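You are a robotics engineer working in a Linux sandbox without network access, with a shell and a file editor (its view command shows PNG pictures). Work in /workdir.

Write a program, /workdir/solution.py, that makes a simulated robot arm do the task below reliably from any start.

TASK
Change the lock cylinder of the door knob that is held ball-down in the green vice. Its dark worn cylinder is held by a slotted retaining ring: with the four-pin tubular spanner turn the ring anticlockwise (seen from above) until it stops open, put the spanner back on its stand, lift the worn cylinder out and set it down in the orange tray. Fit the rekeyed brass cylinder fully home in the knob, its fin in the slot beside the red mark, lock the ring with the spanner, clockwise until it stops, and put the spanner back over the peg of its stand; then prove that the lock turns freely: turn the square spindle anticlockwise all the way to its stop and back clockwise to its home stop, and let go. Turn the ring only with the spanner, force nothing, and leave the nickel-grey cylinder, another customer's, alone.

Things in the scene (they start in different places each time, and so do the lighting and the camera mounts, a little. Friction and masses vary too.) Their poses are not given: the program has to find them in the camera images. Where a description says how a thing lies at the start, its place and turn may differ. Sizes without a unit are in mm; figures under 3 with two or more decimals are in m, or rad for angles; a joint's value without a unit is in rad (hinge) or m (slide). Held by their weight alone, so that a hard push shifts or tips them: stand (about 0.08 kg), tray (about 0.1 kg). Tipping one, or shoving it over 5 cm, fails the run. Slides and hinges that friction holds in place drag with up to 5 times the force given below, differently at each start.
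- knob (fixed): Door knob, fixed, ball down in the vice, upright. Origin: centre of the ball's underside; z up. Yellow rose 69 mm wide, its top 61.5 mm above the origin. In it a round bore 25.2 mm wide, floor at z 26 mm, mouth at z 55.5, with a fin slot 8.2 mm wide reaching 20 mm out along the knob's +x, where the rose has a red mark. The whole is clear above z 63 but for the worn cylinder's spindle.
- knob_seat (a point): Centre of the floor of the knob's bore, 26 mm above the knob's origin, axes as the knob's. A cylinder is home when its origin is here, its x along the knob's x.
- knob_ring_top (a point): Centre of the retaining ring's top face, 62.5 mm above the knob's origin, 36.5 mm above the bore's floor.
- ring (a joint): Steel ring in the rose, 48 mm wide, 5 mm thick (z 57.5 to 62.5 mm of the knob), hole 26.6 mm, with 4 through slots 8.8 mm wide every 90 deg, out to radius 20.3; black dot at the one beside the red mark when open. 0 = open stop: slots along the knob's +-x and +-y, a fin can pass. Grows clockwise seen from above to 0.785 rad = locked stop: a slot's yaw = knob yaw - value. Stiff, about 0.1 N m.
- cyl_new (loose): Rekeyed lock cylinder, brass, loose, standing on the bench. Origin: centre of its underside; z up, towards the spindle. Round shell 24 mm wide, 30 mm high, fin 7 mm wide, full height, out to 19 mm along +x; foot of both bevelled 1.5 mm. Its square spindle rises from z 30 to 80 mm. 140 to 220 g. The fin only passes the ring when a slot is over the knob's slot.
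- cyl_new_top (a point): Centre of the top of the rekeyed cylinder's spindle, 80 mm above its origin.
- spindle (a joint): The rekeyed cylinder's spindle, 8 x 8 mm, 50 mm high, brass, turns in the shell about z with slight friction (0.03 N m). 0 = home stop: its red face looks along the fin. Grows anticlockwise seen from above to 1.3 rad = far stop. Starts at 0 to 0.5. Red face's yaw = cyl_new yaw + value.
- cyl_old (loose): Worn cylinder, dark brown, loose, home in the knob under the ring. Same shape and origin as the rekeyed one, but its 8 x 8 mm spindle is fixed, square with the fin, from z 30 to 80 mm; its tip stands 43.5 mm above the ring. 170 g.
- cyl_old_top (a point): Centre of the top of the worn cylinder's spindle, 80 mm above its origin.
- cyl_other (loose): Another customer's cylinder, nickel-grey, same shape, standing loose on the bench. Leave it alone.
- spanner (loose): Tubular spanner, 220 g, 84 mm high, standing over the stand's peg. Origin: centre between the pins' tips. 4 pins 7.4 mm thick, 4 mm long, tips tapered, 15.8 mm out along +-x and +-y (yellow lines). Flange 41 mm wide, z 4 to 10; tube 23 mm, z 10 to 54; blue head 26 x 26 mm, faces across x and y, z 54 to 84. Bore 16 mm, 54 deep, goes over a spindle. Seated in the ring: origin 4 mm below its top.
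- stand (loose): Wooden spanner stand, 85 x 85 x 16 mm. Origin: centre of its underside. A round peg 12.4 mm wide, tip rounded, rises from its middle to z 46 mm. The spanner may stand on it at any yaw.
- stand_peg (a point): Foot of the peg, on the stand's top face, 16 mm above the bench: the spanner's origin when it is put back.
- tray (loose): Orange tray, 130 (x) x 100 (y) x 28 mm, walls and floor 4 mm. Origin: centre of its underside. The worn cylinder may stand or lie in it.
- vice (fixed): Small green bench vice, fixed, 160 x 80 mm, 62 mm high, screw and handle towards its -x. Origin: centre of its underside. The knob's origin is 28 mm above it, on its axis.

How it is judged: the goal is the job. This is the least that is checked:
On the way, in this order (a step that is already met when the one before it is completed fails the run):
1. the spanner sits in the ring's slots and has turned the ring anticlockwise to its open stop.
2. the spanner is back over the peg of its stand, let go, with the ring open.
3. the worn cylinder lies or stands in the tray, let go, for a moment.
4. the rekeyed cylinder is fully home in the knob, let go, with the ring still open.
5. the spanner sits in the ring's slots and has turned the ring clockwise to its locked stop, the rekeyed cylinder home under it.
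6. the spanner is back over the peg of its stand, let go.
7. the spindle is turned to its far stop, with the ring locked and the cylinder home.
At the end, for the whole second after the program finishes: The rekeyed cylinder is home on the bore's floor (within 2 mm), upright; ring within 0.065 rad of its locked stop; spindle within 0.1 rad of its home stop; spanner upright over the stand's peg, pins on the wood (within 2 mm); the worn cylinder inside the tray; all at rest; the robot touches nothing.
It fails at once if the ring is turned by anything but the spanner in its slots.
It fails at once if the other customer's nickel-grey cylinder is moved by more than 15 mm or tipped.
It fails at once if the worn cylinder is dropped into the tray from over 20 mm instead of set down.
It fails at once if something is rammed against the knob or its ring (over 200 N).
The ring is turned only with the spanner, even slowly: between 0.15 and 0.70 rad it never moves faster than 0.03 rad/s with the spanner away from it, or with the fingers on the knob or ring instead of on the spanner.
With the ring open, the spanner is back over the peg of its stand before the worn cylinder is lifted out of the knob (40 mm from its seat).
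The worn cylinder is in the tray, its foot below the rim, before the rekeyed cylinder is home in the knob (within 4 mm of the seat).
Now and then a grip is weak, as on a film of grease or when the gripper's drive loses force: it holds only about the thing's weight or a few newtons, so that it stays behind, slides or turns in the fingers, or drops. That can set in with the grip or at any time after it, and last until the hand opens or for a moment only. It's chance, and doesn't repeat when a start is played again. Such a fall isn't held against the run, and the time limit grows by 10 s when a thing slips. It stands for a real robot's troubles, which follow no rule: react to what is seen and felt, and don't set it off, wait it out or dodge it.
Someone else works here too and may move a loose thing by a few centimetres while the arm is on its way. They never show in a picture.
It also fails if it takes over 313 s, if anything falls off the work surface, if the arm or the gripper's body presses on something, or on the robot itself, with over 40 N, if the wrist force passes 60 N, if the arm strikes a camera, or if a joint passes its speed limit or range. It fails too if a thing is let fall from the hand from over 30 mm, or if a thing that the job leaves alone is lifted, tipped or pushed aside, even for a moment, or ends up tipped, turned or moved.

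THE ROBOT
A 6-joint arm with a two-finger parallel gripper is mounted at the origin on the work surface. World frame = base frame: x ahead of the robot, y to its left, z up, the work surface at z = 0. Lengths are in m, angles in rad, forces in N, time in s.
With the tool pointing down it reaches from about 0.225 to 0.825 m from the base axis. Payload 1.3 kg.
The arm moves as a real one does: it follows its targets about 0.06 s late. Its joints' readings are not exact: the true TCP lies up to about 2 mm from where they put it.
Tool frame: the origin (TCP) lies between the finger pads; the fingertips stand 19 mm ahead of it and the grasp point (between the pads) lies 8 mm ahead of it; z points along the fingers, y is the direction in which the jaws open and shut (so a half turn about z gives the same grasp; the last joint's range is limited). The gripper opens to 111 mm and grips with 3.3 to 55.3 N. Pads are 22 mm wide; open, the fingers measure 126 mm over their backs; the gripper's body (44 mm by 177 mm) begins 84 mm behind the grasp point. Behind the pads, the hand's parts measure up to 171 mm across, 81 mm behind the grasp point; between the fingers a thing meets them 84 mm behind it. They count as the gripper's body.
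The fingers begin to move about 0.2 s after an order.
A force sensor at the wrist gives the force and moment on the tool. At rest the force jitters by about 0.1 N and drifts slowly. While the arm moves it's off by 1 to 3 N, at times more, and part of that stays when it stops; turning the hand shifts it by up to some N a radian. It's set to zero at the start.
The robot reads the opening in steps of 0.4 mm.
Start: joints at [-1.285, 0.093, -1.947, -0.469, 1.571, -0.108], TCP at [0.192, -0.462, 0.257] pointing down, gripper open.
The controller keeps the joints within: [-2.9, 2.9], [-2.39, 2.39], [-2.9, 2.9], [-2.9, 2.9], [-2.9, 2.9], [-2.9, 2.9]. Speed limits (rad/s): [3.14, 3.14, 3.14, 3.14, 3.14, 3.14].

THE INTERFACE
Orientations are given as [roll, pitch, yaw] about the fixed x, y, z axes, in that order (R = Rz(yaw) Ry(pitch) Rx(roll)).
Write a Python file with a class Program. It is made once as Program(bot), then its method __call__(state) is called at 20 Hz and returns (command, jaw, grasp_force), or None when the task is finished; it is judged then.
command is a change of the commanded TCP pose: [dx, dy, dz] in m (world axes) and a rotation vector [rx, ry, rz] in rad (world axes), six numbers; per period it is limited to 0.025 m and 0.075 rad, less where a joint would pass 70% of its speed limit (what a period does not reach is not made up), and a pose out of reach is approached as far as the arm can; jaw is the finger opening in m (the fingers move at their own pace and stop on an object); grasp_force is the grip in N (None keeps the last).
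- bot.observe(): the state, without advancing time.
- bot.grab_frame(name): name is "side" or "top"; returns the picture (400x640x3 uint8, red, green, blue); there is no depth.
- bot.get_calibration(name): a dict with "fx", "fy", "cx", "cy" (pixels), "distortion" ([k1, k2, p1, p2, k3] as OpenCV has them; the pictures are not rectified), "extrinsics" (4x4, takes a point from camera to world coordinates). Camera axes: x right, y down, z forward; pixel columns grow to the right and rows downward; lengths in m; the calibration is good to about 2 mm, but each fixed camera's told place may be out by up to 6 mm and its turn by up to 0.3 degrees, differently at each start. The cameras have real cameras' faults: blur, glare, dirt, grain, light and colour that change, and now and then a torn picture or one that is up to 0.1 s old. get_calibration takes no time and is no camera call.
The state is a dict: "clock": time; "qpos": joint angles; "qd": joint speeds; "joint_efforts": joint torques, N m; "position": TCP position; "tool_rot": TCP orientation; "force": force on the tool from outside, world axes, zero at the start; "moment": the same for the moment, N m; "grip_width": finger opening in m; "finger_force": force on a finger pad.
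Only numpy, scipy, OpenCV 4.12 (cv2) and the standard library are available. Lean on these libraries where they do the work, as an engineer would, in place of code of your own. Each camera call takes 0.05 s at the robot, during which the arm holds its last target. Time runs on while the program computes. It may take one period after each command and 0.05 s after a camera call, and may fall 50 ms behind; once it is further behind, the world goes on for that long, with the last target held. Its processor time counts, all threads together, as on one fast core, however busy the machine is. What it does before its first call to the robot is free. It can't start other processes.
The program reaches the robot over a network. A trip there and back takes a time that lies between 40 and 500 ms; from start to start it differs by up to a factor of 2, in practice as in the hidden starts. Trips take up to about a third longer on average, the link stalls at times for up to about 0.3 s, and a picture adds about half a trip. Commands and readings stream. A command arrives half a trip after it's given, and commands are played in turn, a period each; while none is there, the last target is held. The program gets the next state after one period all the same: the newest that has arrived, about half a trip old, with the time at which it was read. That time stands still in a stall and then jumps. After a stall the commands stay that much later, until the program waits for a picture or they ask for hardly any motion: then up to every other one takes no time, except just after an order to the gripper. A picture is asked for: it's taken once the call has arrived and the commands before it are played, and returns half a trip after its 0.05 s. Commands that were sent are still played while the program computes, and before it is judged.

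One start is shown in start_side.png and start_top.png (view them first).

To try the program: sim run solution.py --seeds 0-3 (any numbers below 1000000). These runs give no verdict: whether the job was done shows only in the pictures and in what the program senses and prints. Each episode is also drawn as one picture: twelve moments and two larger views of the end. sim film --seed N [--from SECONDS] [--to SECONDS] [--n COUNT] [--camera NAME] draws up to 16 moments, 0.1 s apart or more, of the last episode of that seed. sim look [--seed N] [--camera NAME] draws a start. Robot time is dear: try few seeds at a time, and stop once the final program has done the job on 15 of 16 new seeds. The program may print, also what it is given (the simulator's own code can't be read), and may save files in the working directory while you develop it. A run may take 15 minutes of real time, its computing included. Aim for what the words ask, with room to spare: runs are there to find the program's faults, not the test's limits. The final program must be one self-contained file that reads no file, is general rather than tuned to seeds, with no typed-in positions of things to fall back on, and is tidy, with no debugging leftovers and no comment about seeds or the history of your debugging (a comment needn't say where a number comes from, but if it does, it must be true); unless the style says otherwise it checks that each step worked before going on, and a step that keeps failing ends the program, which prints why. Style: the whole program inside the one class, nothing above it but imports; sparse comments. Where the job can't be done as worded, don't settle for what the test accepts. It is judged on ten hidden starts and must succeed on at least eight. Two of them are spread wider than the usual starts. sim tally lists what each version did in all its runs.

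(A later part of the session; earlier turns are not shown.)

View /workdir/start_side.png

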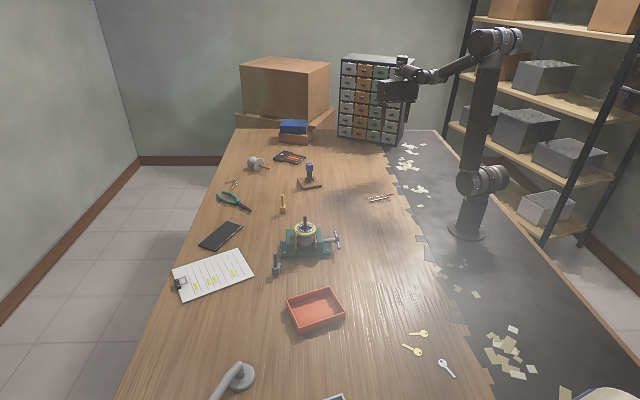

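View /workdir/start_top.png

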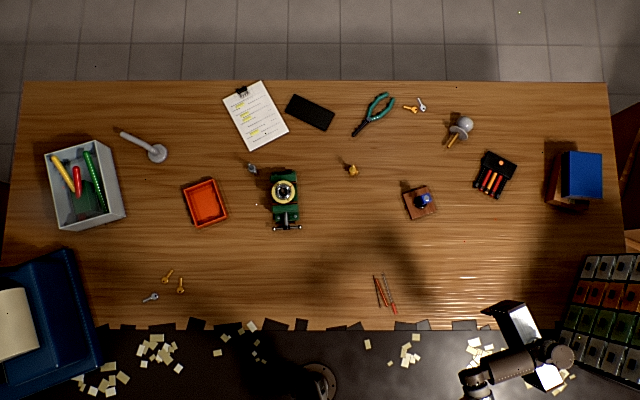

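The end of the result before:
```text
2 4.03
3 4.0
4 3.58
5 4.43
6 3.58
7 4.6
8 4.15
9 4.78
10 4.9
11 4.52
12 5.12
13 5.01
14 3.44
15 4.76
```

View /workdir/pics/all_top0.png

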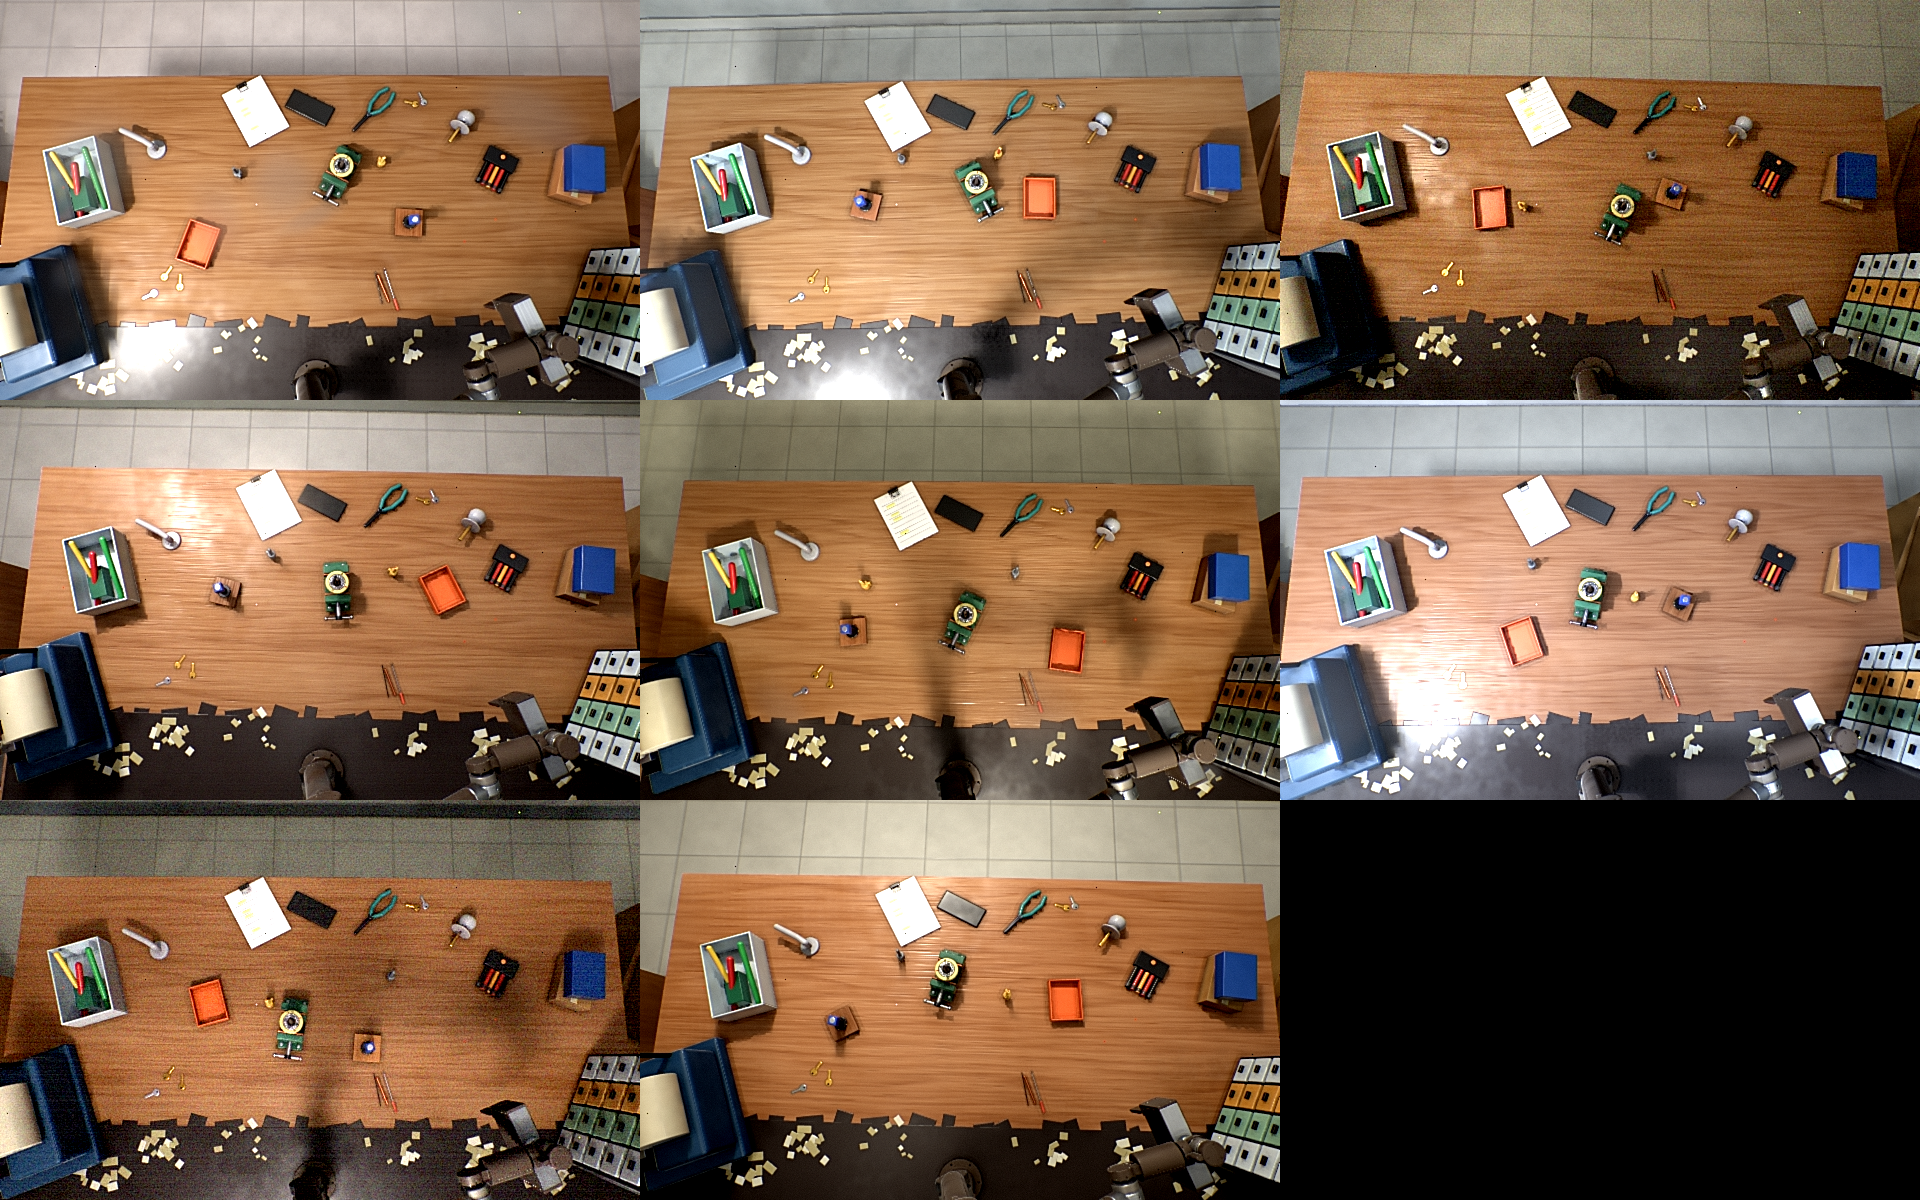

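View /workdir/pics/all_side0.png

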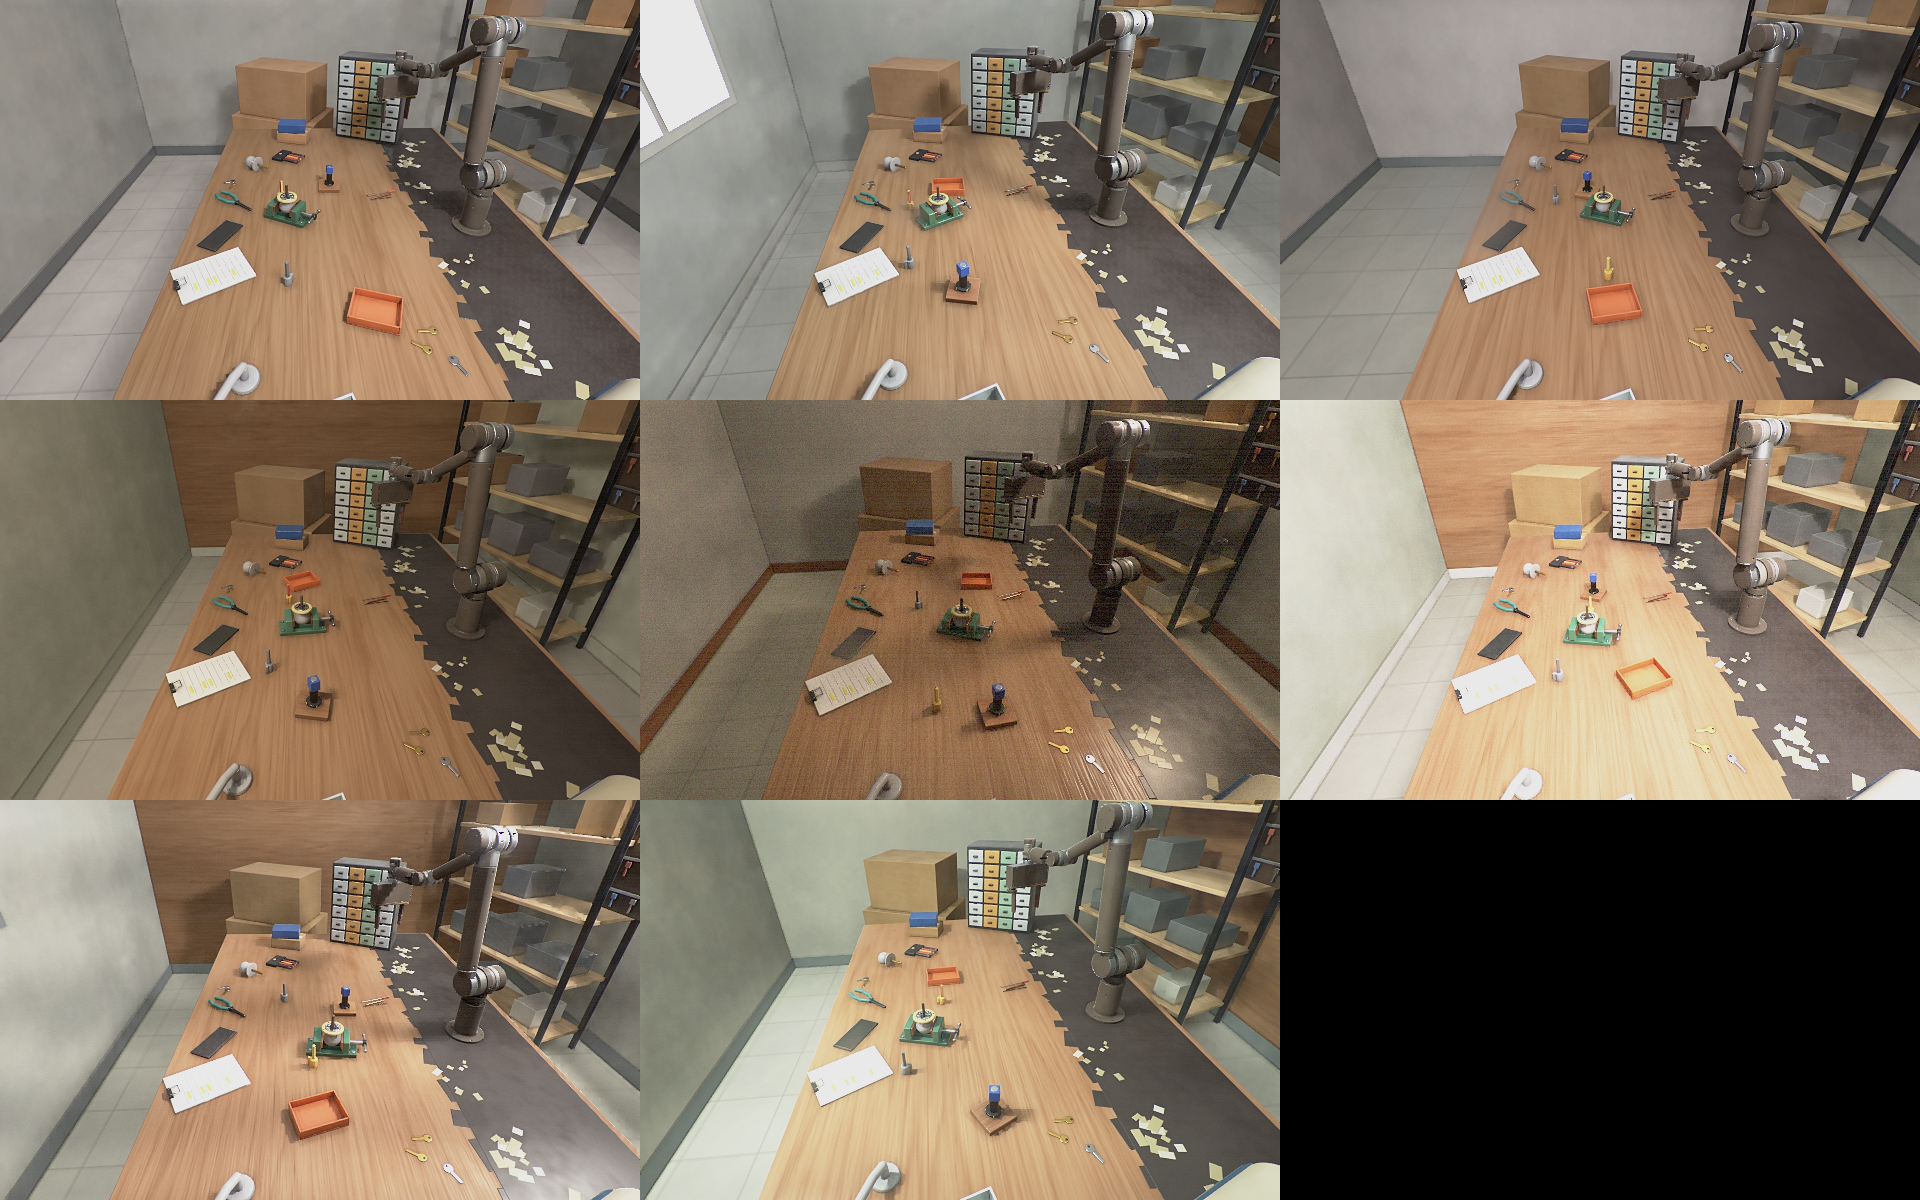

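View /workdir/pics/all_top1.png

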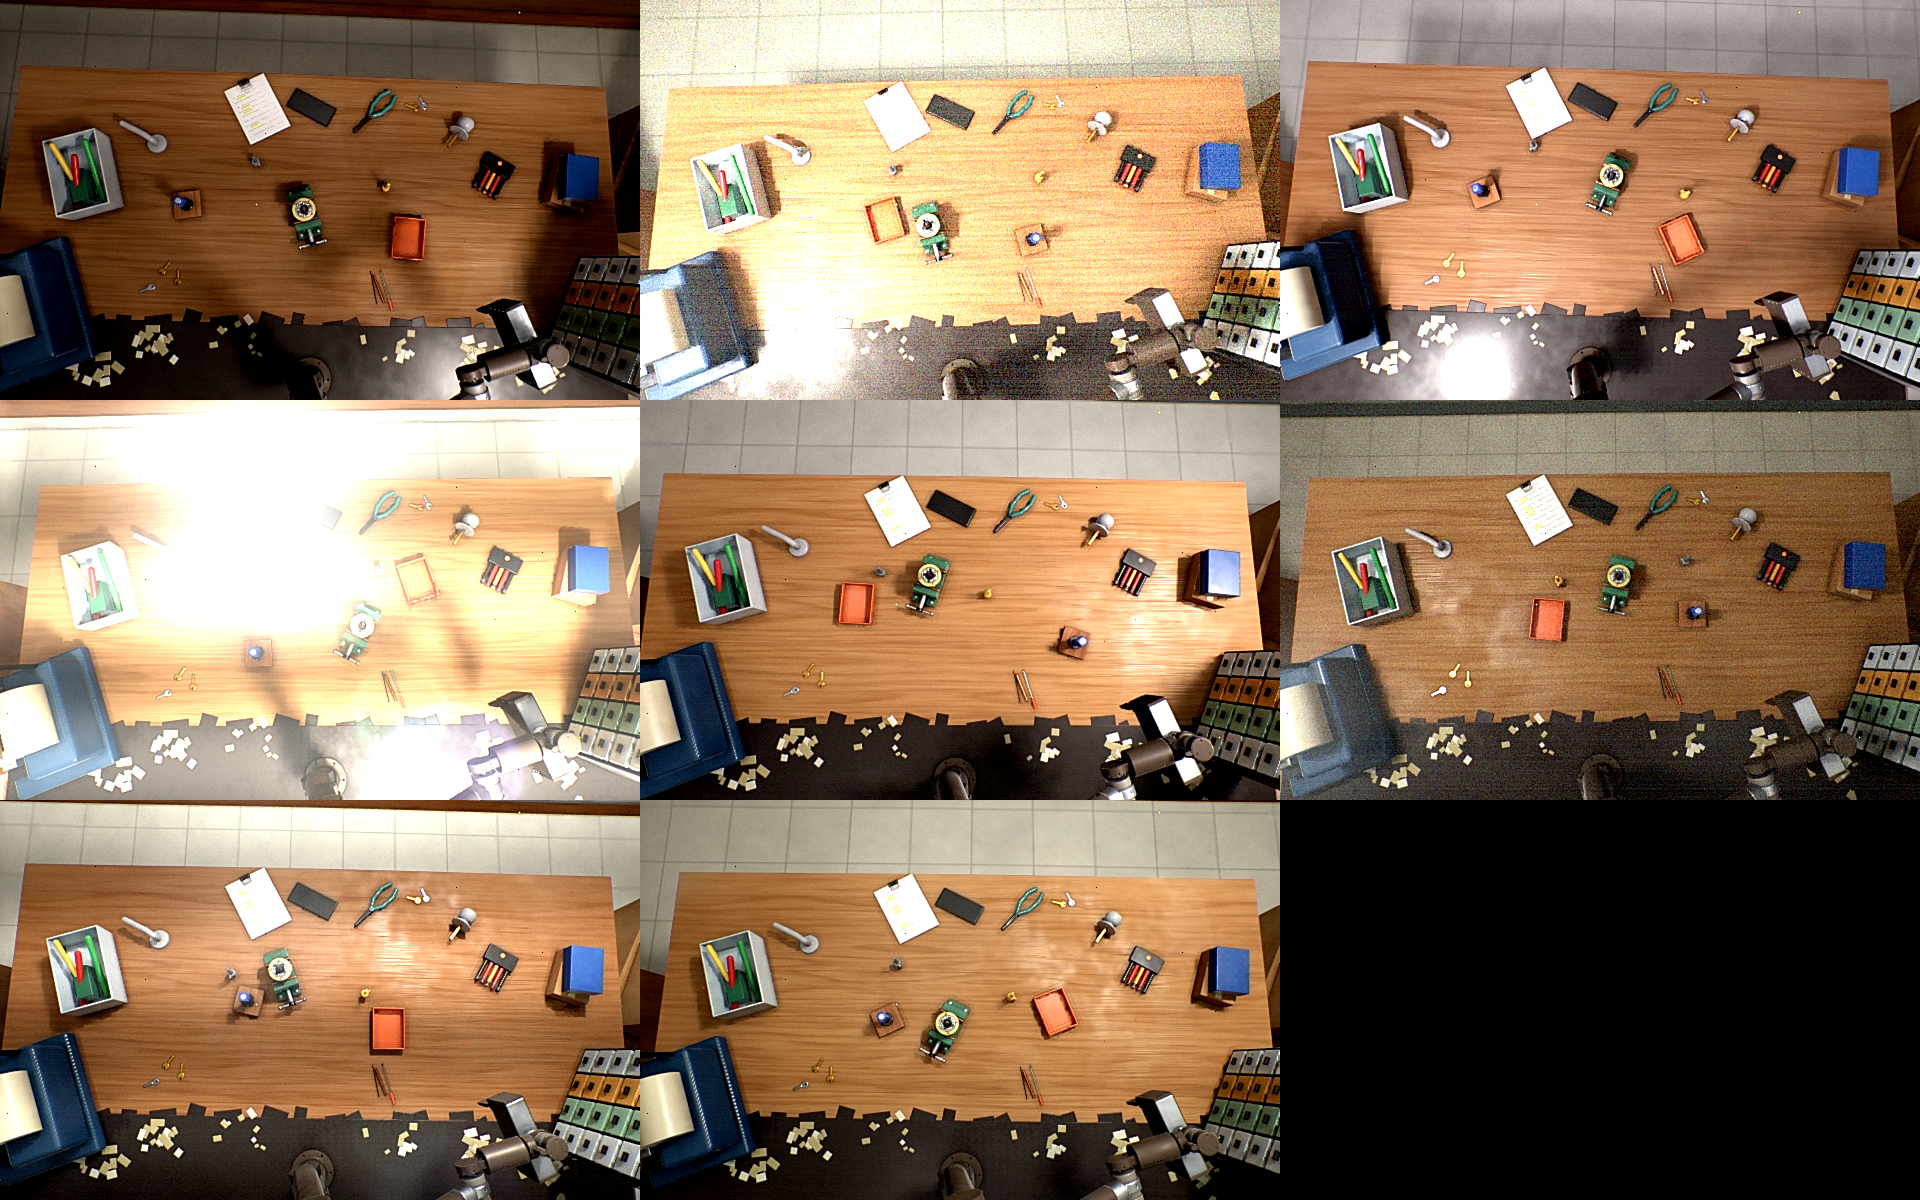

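```bash
cd /workdir; cat > dev/u.py <<'E'
import pickle,cv2,numpy as np
def load(s): return pickle.load(open('/workdir/data/s%d.pkl'%s,'rb'))
def K(c): return np.array([[c['fx'],0,c['cx']],[0,c['fy'],c['cy']],[0,0,1]])
def proj(c,P):
    T=np.linalg.inv(c['extrinsics']);P=np.array(P,float).reshape(-1,3)@T[:3,:3].T+T[:3,3]
    return cv2.projectPoints(P,np.zeros(3),np.zeros(3),K(c),c['distortion'])[0][:,0]
def back(c,uv,z):
    x=cv2.undistortPoints(np.array([[uv]],float),K(c),c['distortion'])[0,0];E=c['extrinsics']
    d=E[:3,:3]@[x[0],x[1],1];return E[:3,3]+d*(z-E[2,3])/d[2]
# hand labels in the top mosaic: knob, brass, spanner head, tray, grey
L=[[(342,163),(381,161),(413,219),(198,244),(239,173)],[(976,182),(999,153),(861,202),(1040,198),(902,159)],[(1623,206),(1522,206),(1675,189),(1489,208),(1651,155)],
[(337,580),(393,572),(220,589),(443,590),(271,554)],[(966,615),(866,583),(846,630),(1067,650),(1015,572)],[(1590,590),(1635,597),(1684,601),(1523,642),(1532,564)],
[(292,1021),(269,1001),(370,1048),(209,1002),(391,975)],[(948,969),(1007,994),(836,1022),(1065,1001),(901,957)],
[(303,208),(384,186),(181,201),(408,238),(255,161)],[(928,224),(1040,177),(1035,239),(884,221),(894,170)],[(1611,174),(1686,194),(1479,188),(1681,239),(1533,146)],
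[(362,624),(376,565),(255,652),(417,579),(260,560)],[(931,575),(986,594),(1079,641),(856,603),(880,572)],[(1618,576),(1559,581),(1697,612),(1548,620),(1685,561)],
[(280,969),(364,994),(245,998),(388,1029),(231,974)],[(948,1022),(1011,997),(883,1017),(1054,1011),(896,964)]]
def lab(s):
    c=load(s)['cal']['top']
    return [back(c,(u%640,v%400),z) for (u,v),z in zip(L[s],(.09,.03,.095,.02,.03))]
E
cat > dev/crops.py <<'E'
from u import *
for k,name,z,r in((0,'knob',.09,20),(1,'brass',.035,20),(2,'span',.06,30)):
    rows=[]
    for s in range(16):
        d=load(s);p=lab(s)[k];p[2]=z;t=[]
        for n in('top','side'):
            im=np.mean(d[n],0).astype(np.uint8)[:,:,::-1].copy()
            t.append(cv2.resize(cv2.getRectSubPix(im,(2*r,2*r),tuple(np.round(proj(d['cal'][n],p)[0])+.5)),(240,240),interpolation=cv2.INTER_CUBIC))
        rows.append(np.hstack(t))
    cv2.imwrite('/workdir/pics/c_%s.png'%name,np.vstack([np.hstack(rows[i:i+4]) for i in range(0,16,4)]))
for s in range(16): print(s,[tuple(np.round(p[:2],2).tolist()) for p in lab(s)])
E
python3 dev/crops.py
```

View /workdir/pics/c_knob.png

View /workdir/pics/c_brass.png

View /workdir/pics/c_span.png

View /workdir/pics/all_side1.png

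```text
0 [(0.65, -0.08), (0.67, -0.21), (0.48, -0.29), (0.41, 0.36), (0.64, 0.24)]
1 [(0.59, -0.05), (0.7, -0.13), (0.53, 0.3), (0.55, -0.25), (0.68, 0.19)]
2 [(0.52, -0.08), (0.53, 0.23), (0.58, -0.24), (0.52, 0.34), (0.7, -0.18)]
3 [(0.58, -0.04), (0.62, -0.22), (0.54, 0.32), (0.57, -0.38), (0.67, 0.18)]
4 [(0.49, -0.01), (0.6, 0.31), (0.44, 0.35), (0.39, -0.33), (0.64, -0.17)]
5 [(0.56, 0.02), (0.55, -0.12), (0.52, -0.26), (0.41, 0.23), (0.66, 0.2)]
6 [(0.48, 0.07), (0.54, 0.15), (0.4, -0.16), (0.54, 0.34), (0.63, -0.24)]
7 [(0.63, 0.05), (0.57, -0.13), (0.46, 0.38), (0.55, -0.32), (0.68, 0.21)]
8 [(0.51, 0.03), (0.6, -0.22), (0.52, 0.39), (0.43, -0.3), (0.66, 0.19)]
9 [(0.48, 0.09), (0.63, -0.26), (0.42, -0.23), (0.5, 0.24), (0.66, 0.2)]
10 [(0.6, -0.05), (0.55, -0.29), (0.54, 0.35), (0.41, -0.28), (0.69, 0.2)]
11 [(0.46, -0.12), (0.66, -0.17), (0.38, 0.2), (0.61, -0.3), (0.68, 0.2)]
12 [(0.61, 0.08), (0.56, -0.09), (0.41, -0.36), (0.54, 0.32), (0.63, 0.24)]
13 [(0.61, -0.06), (0.61, 0.13), (0.49, -0.29), (0.48, 0.17), (0.67, -0.27)]
14 [(0.61, 0.11), (0.55, -0.15), (0.52, 0.21), (0.44, -0.22), (0.6, 0.28)]
15 [(0.46, 0.05), (0.55, -0.15), (0.47, 0.24), (0.5, -0.29), (0.65, 0.22)]
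```

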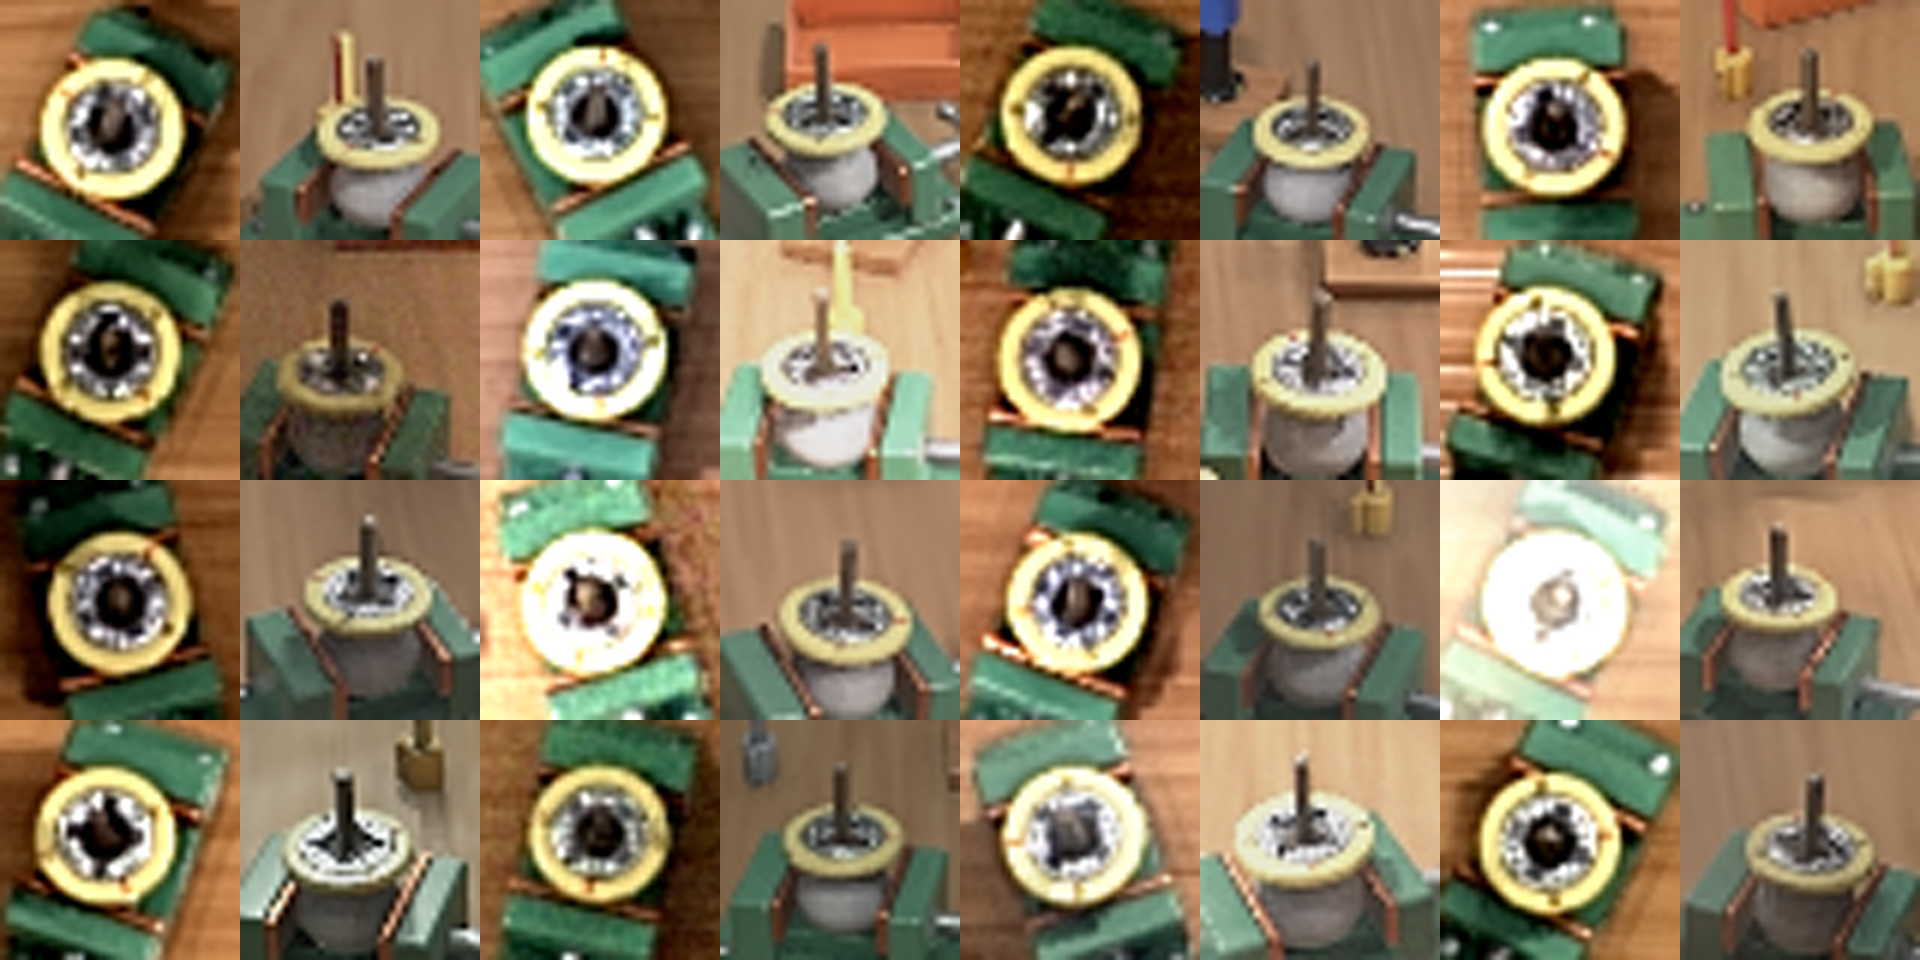

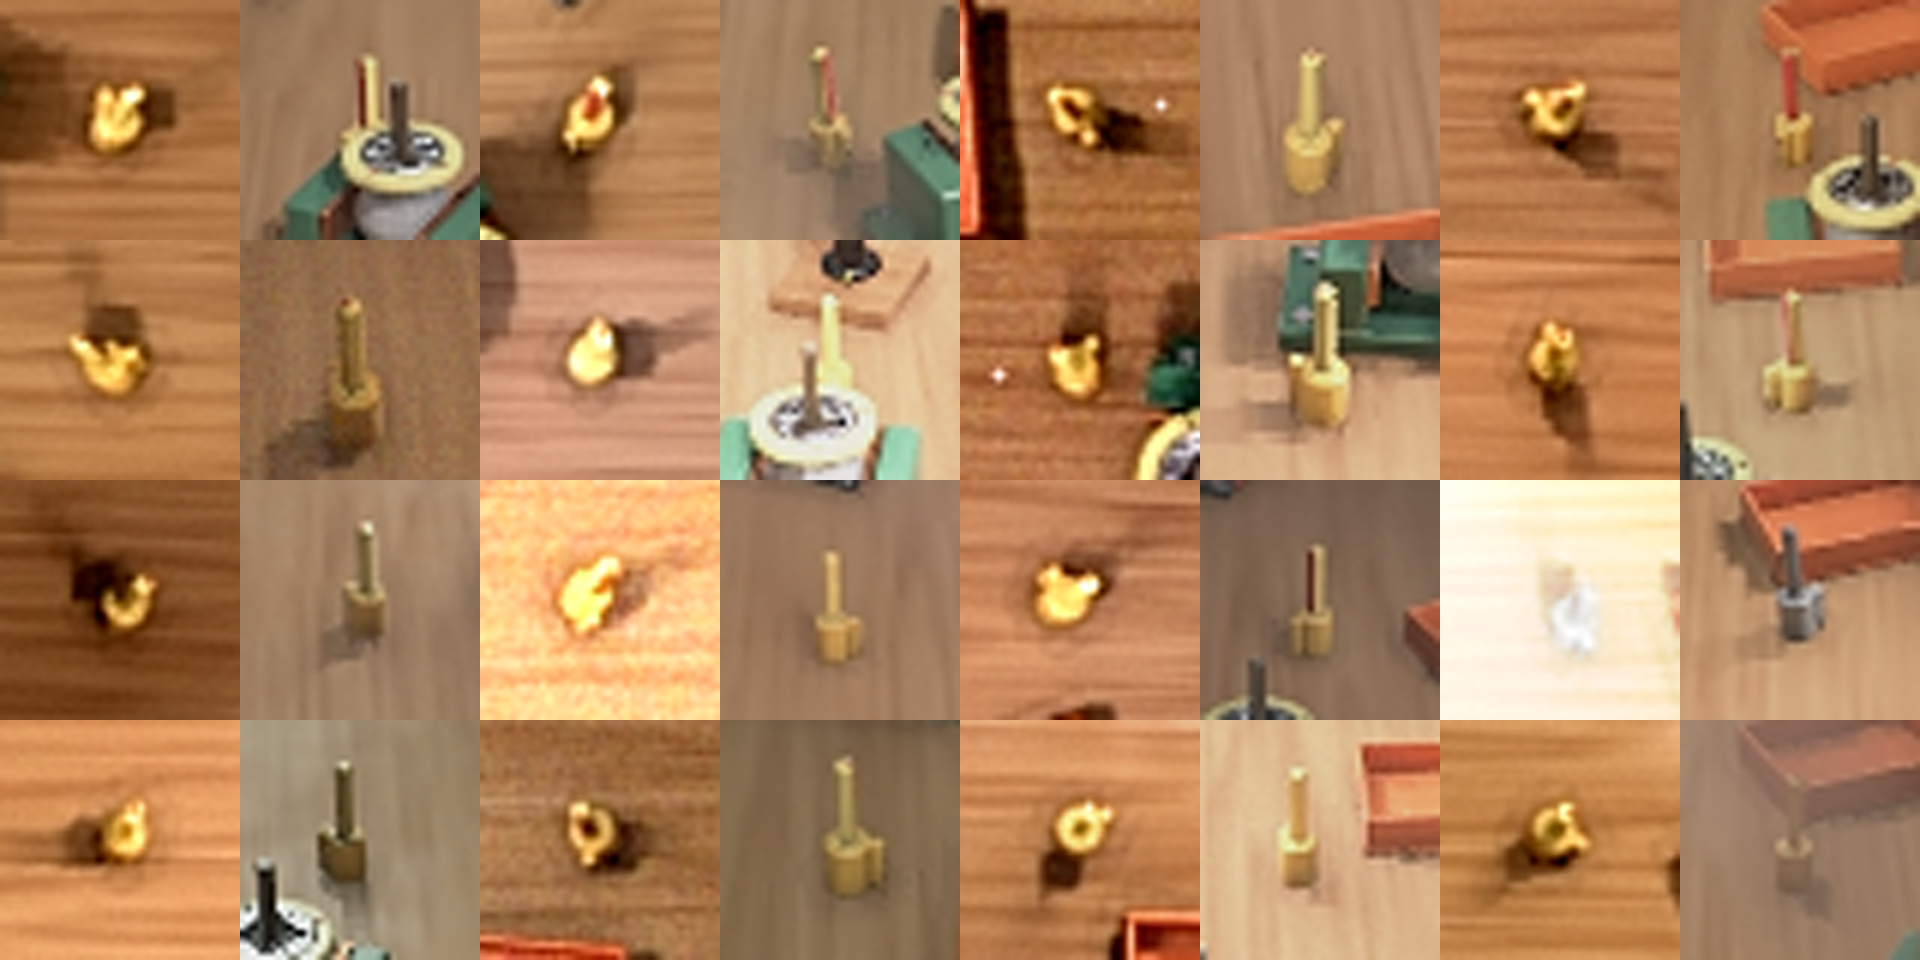

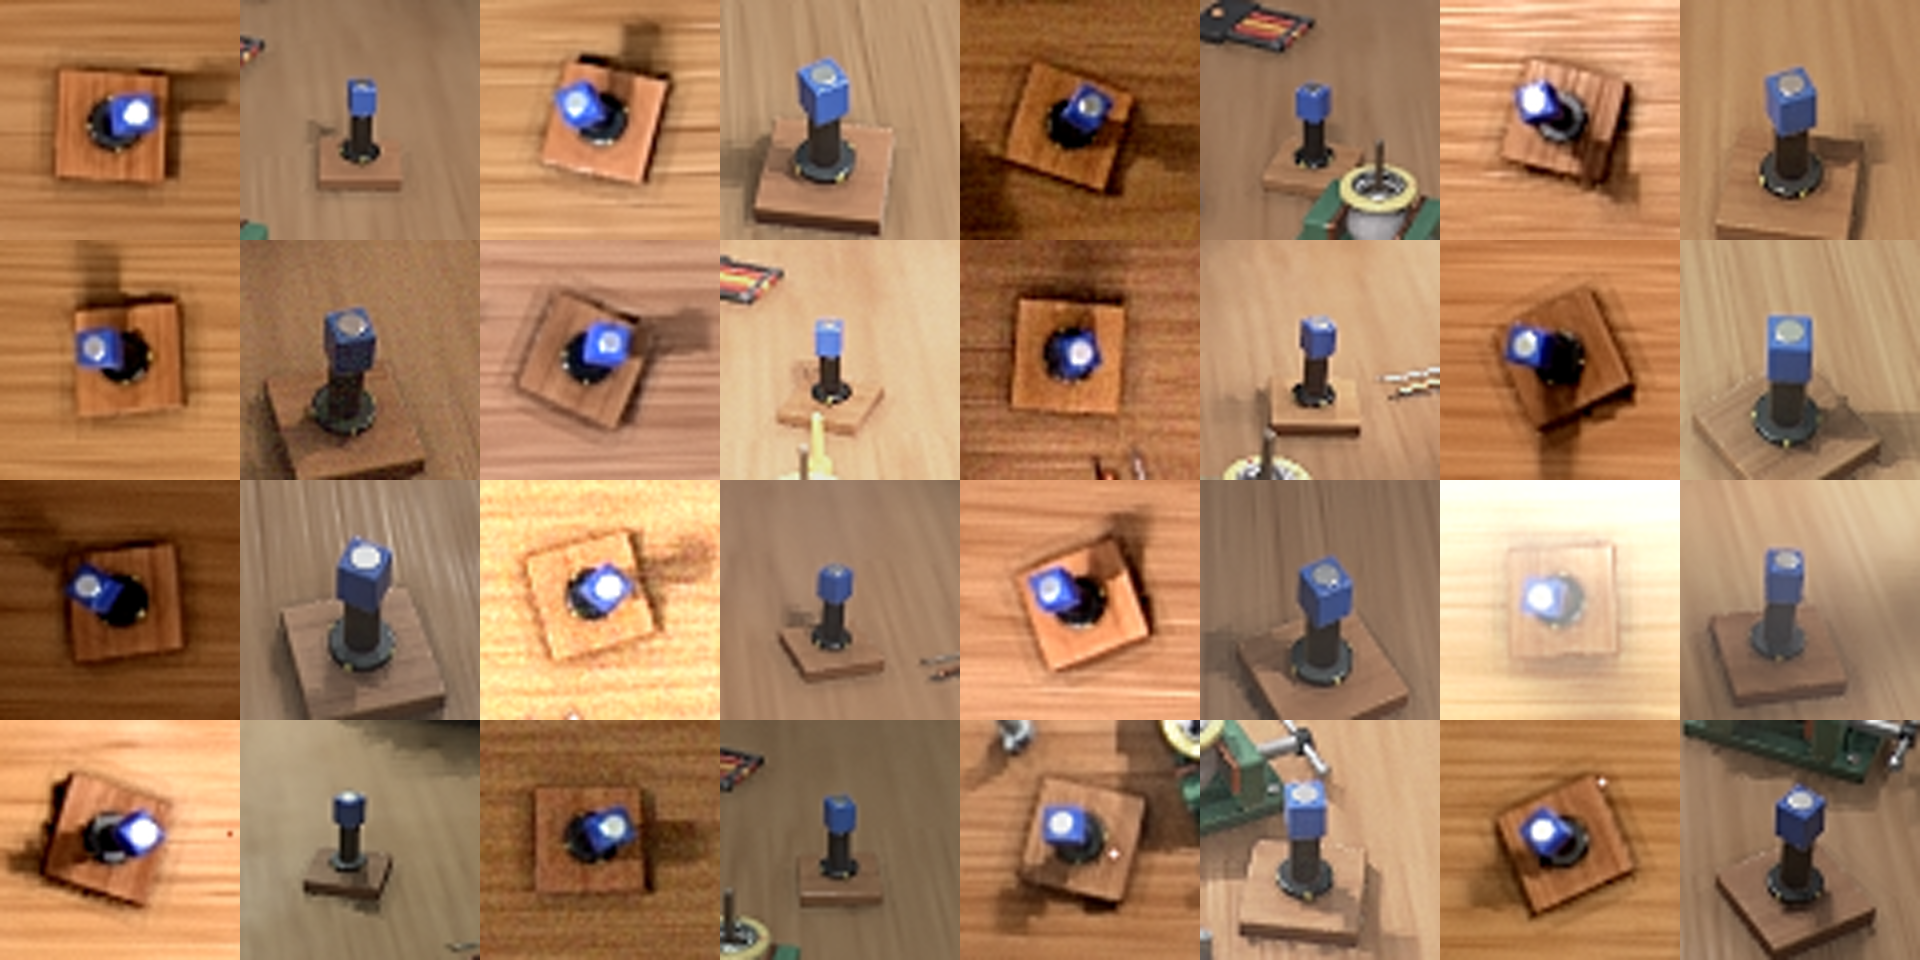

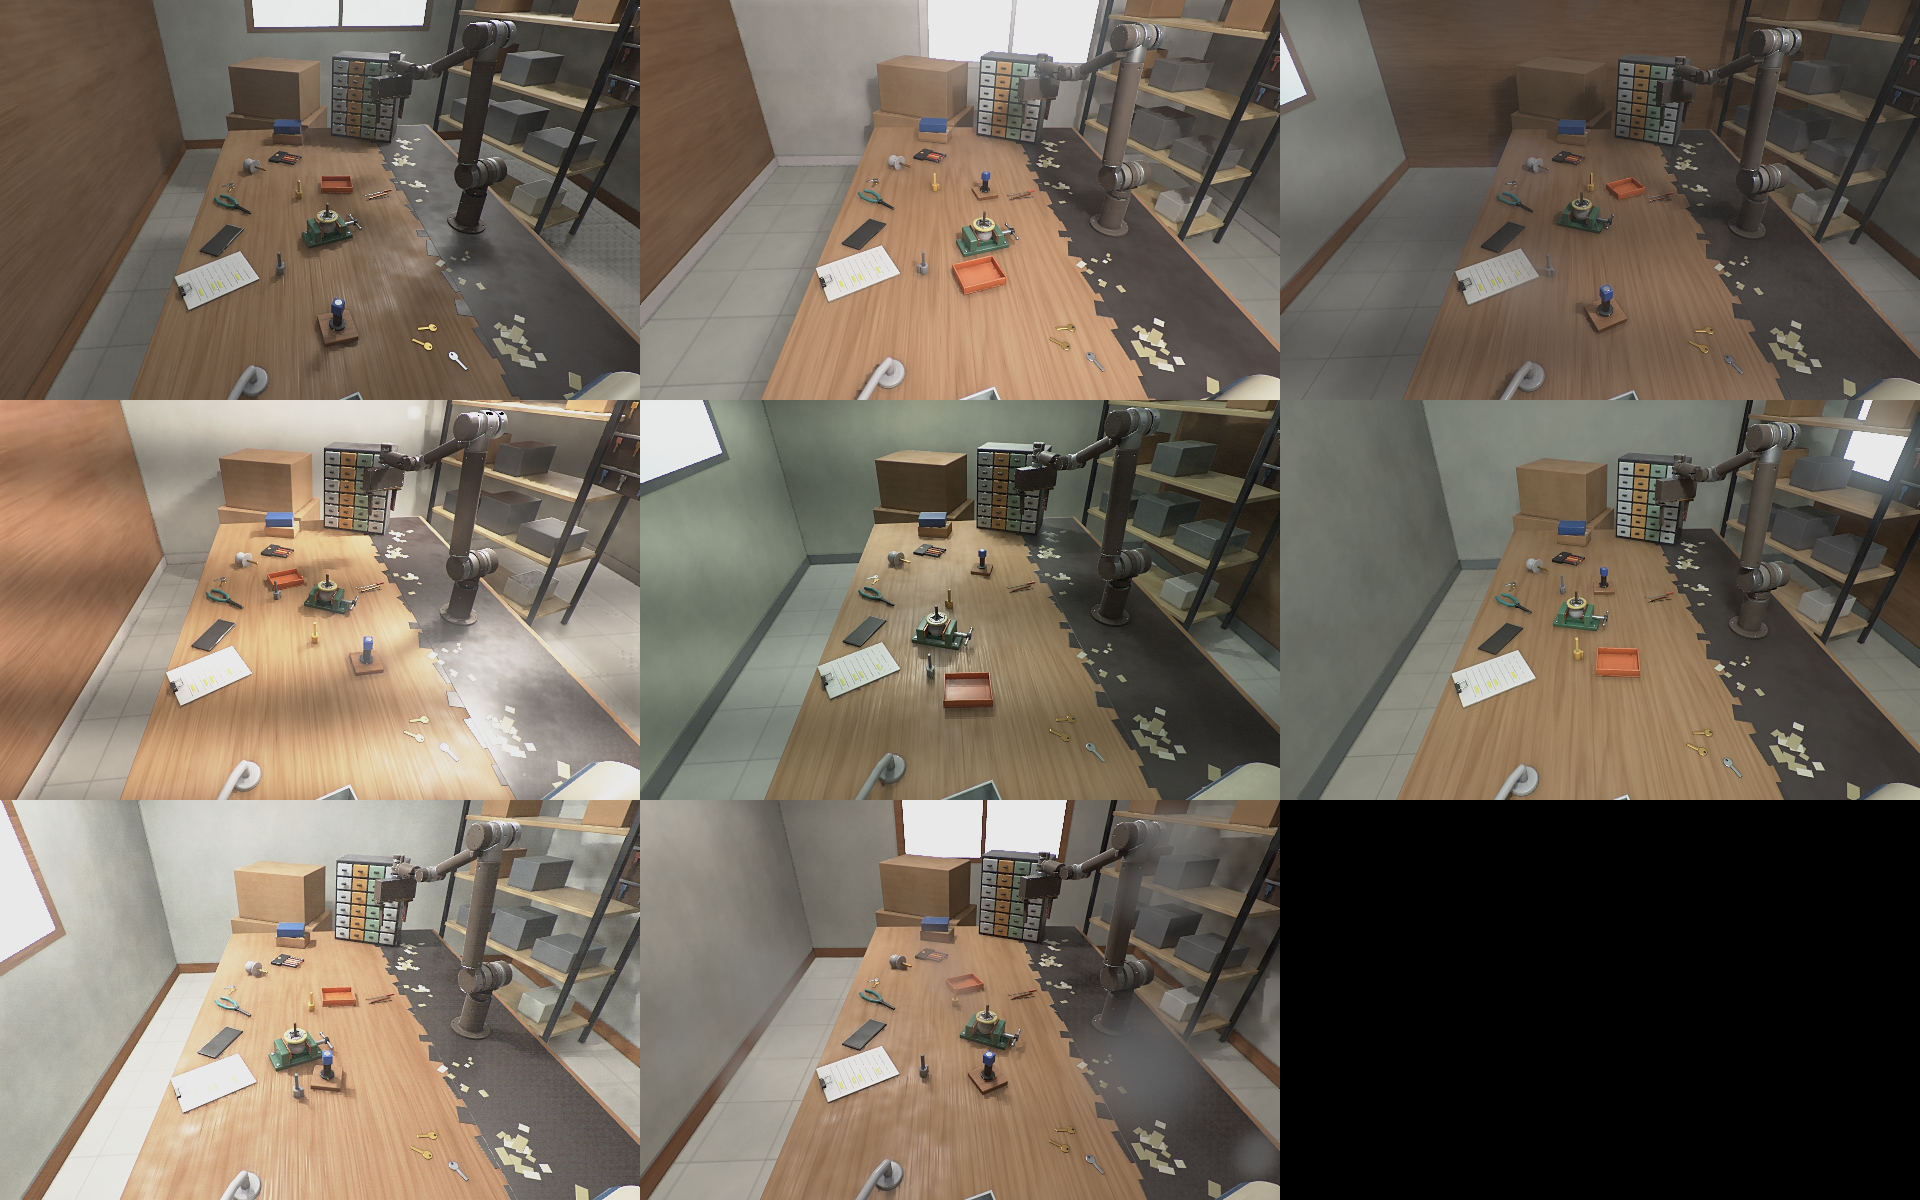

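```bash
cd /workdir; cat > dev/feat.py <<'E'
from u import *
def feats(im):
    r,g,b=np.moveaxis(im.astype(np.float32),2,0); s=r+g+b+40
    return (2*g-r-b)/s,(g-r)/s,(b-np.maximum(r,g))/s
out=[]
for s in (0,4,5,8,9,11,15,12):
    d=load(s);t=[]
    for n,box in(('top',(140,120,460,300)),('side',(160,150,480,330))):
        im=np.median(d[n],0);y,g,b=feats(im)
        y8=np.clip(128+y*500,0,255).astype(np.uint8)
        y=(y8.astype(float)-cv2.medianBlur(y8,61))
        y=y*np.clip((0.02-g)/0.03,0,1)
        t.append(np.clip(128+1.5*y,0,255).astype(np.uint8)[box[1]:box[3],box[0]:box[2]])
    out.append(np.hstack(t))
cv2.imwrite('/workdir/pics/f.png',cv2.resize(np.vstack([np.hstack(out[i:i+2]) for i in range(0,8,2)]),None,fx=1.5,fy=1.5))
E
python3 dev/feat.py
```

View /workdir/pics/f.png

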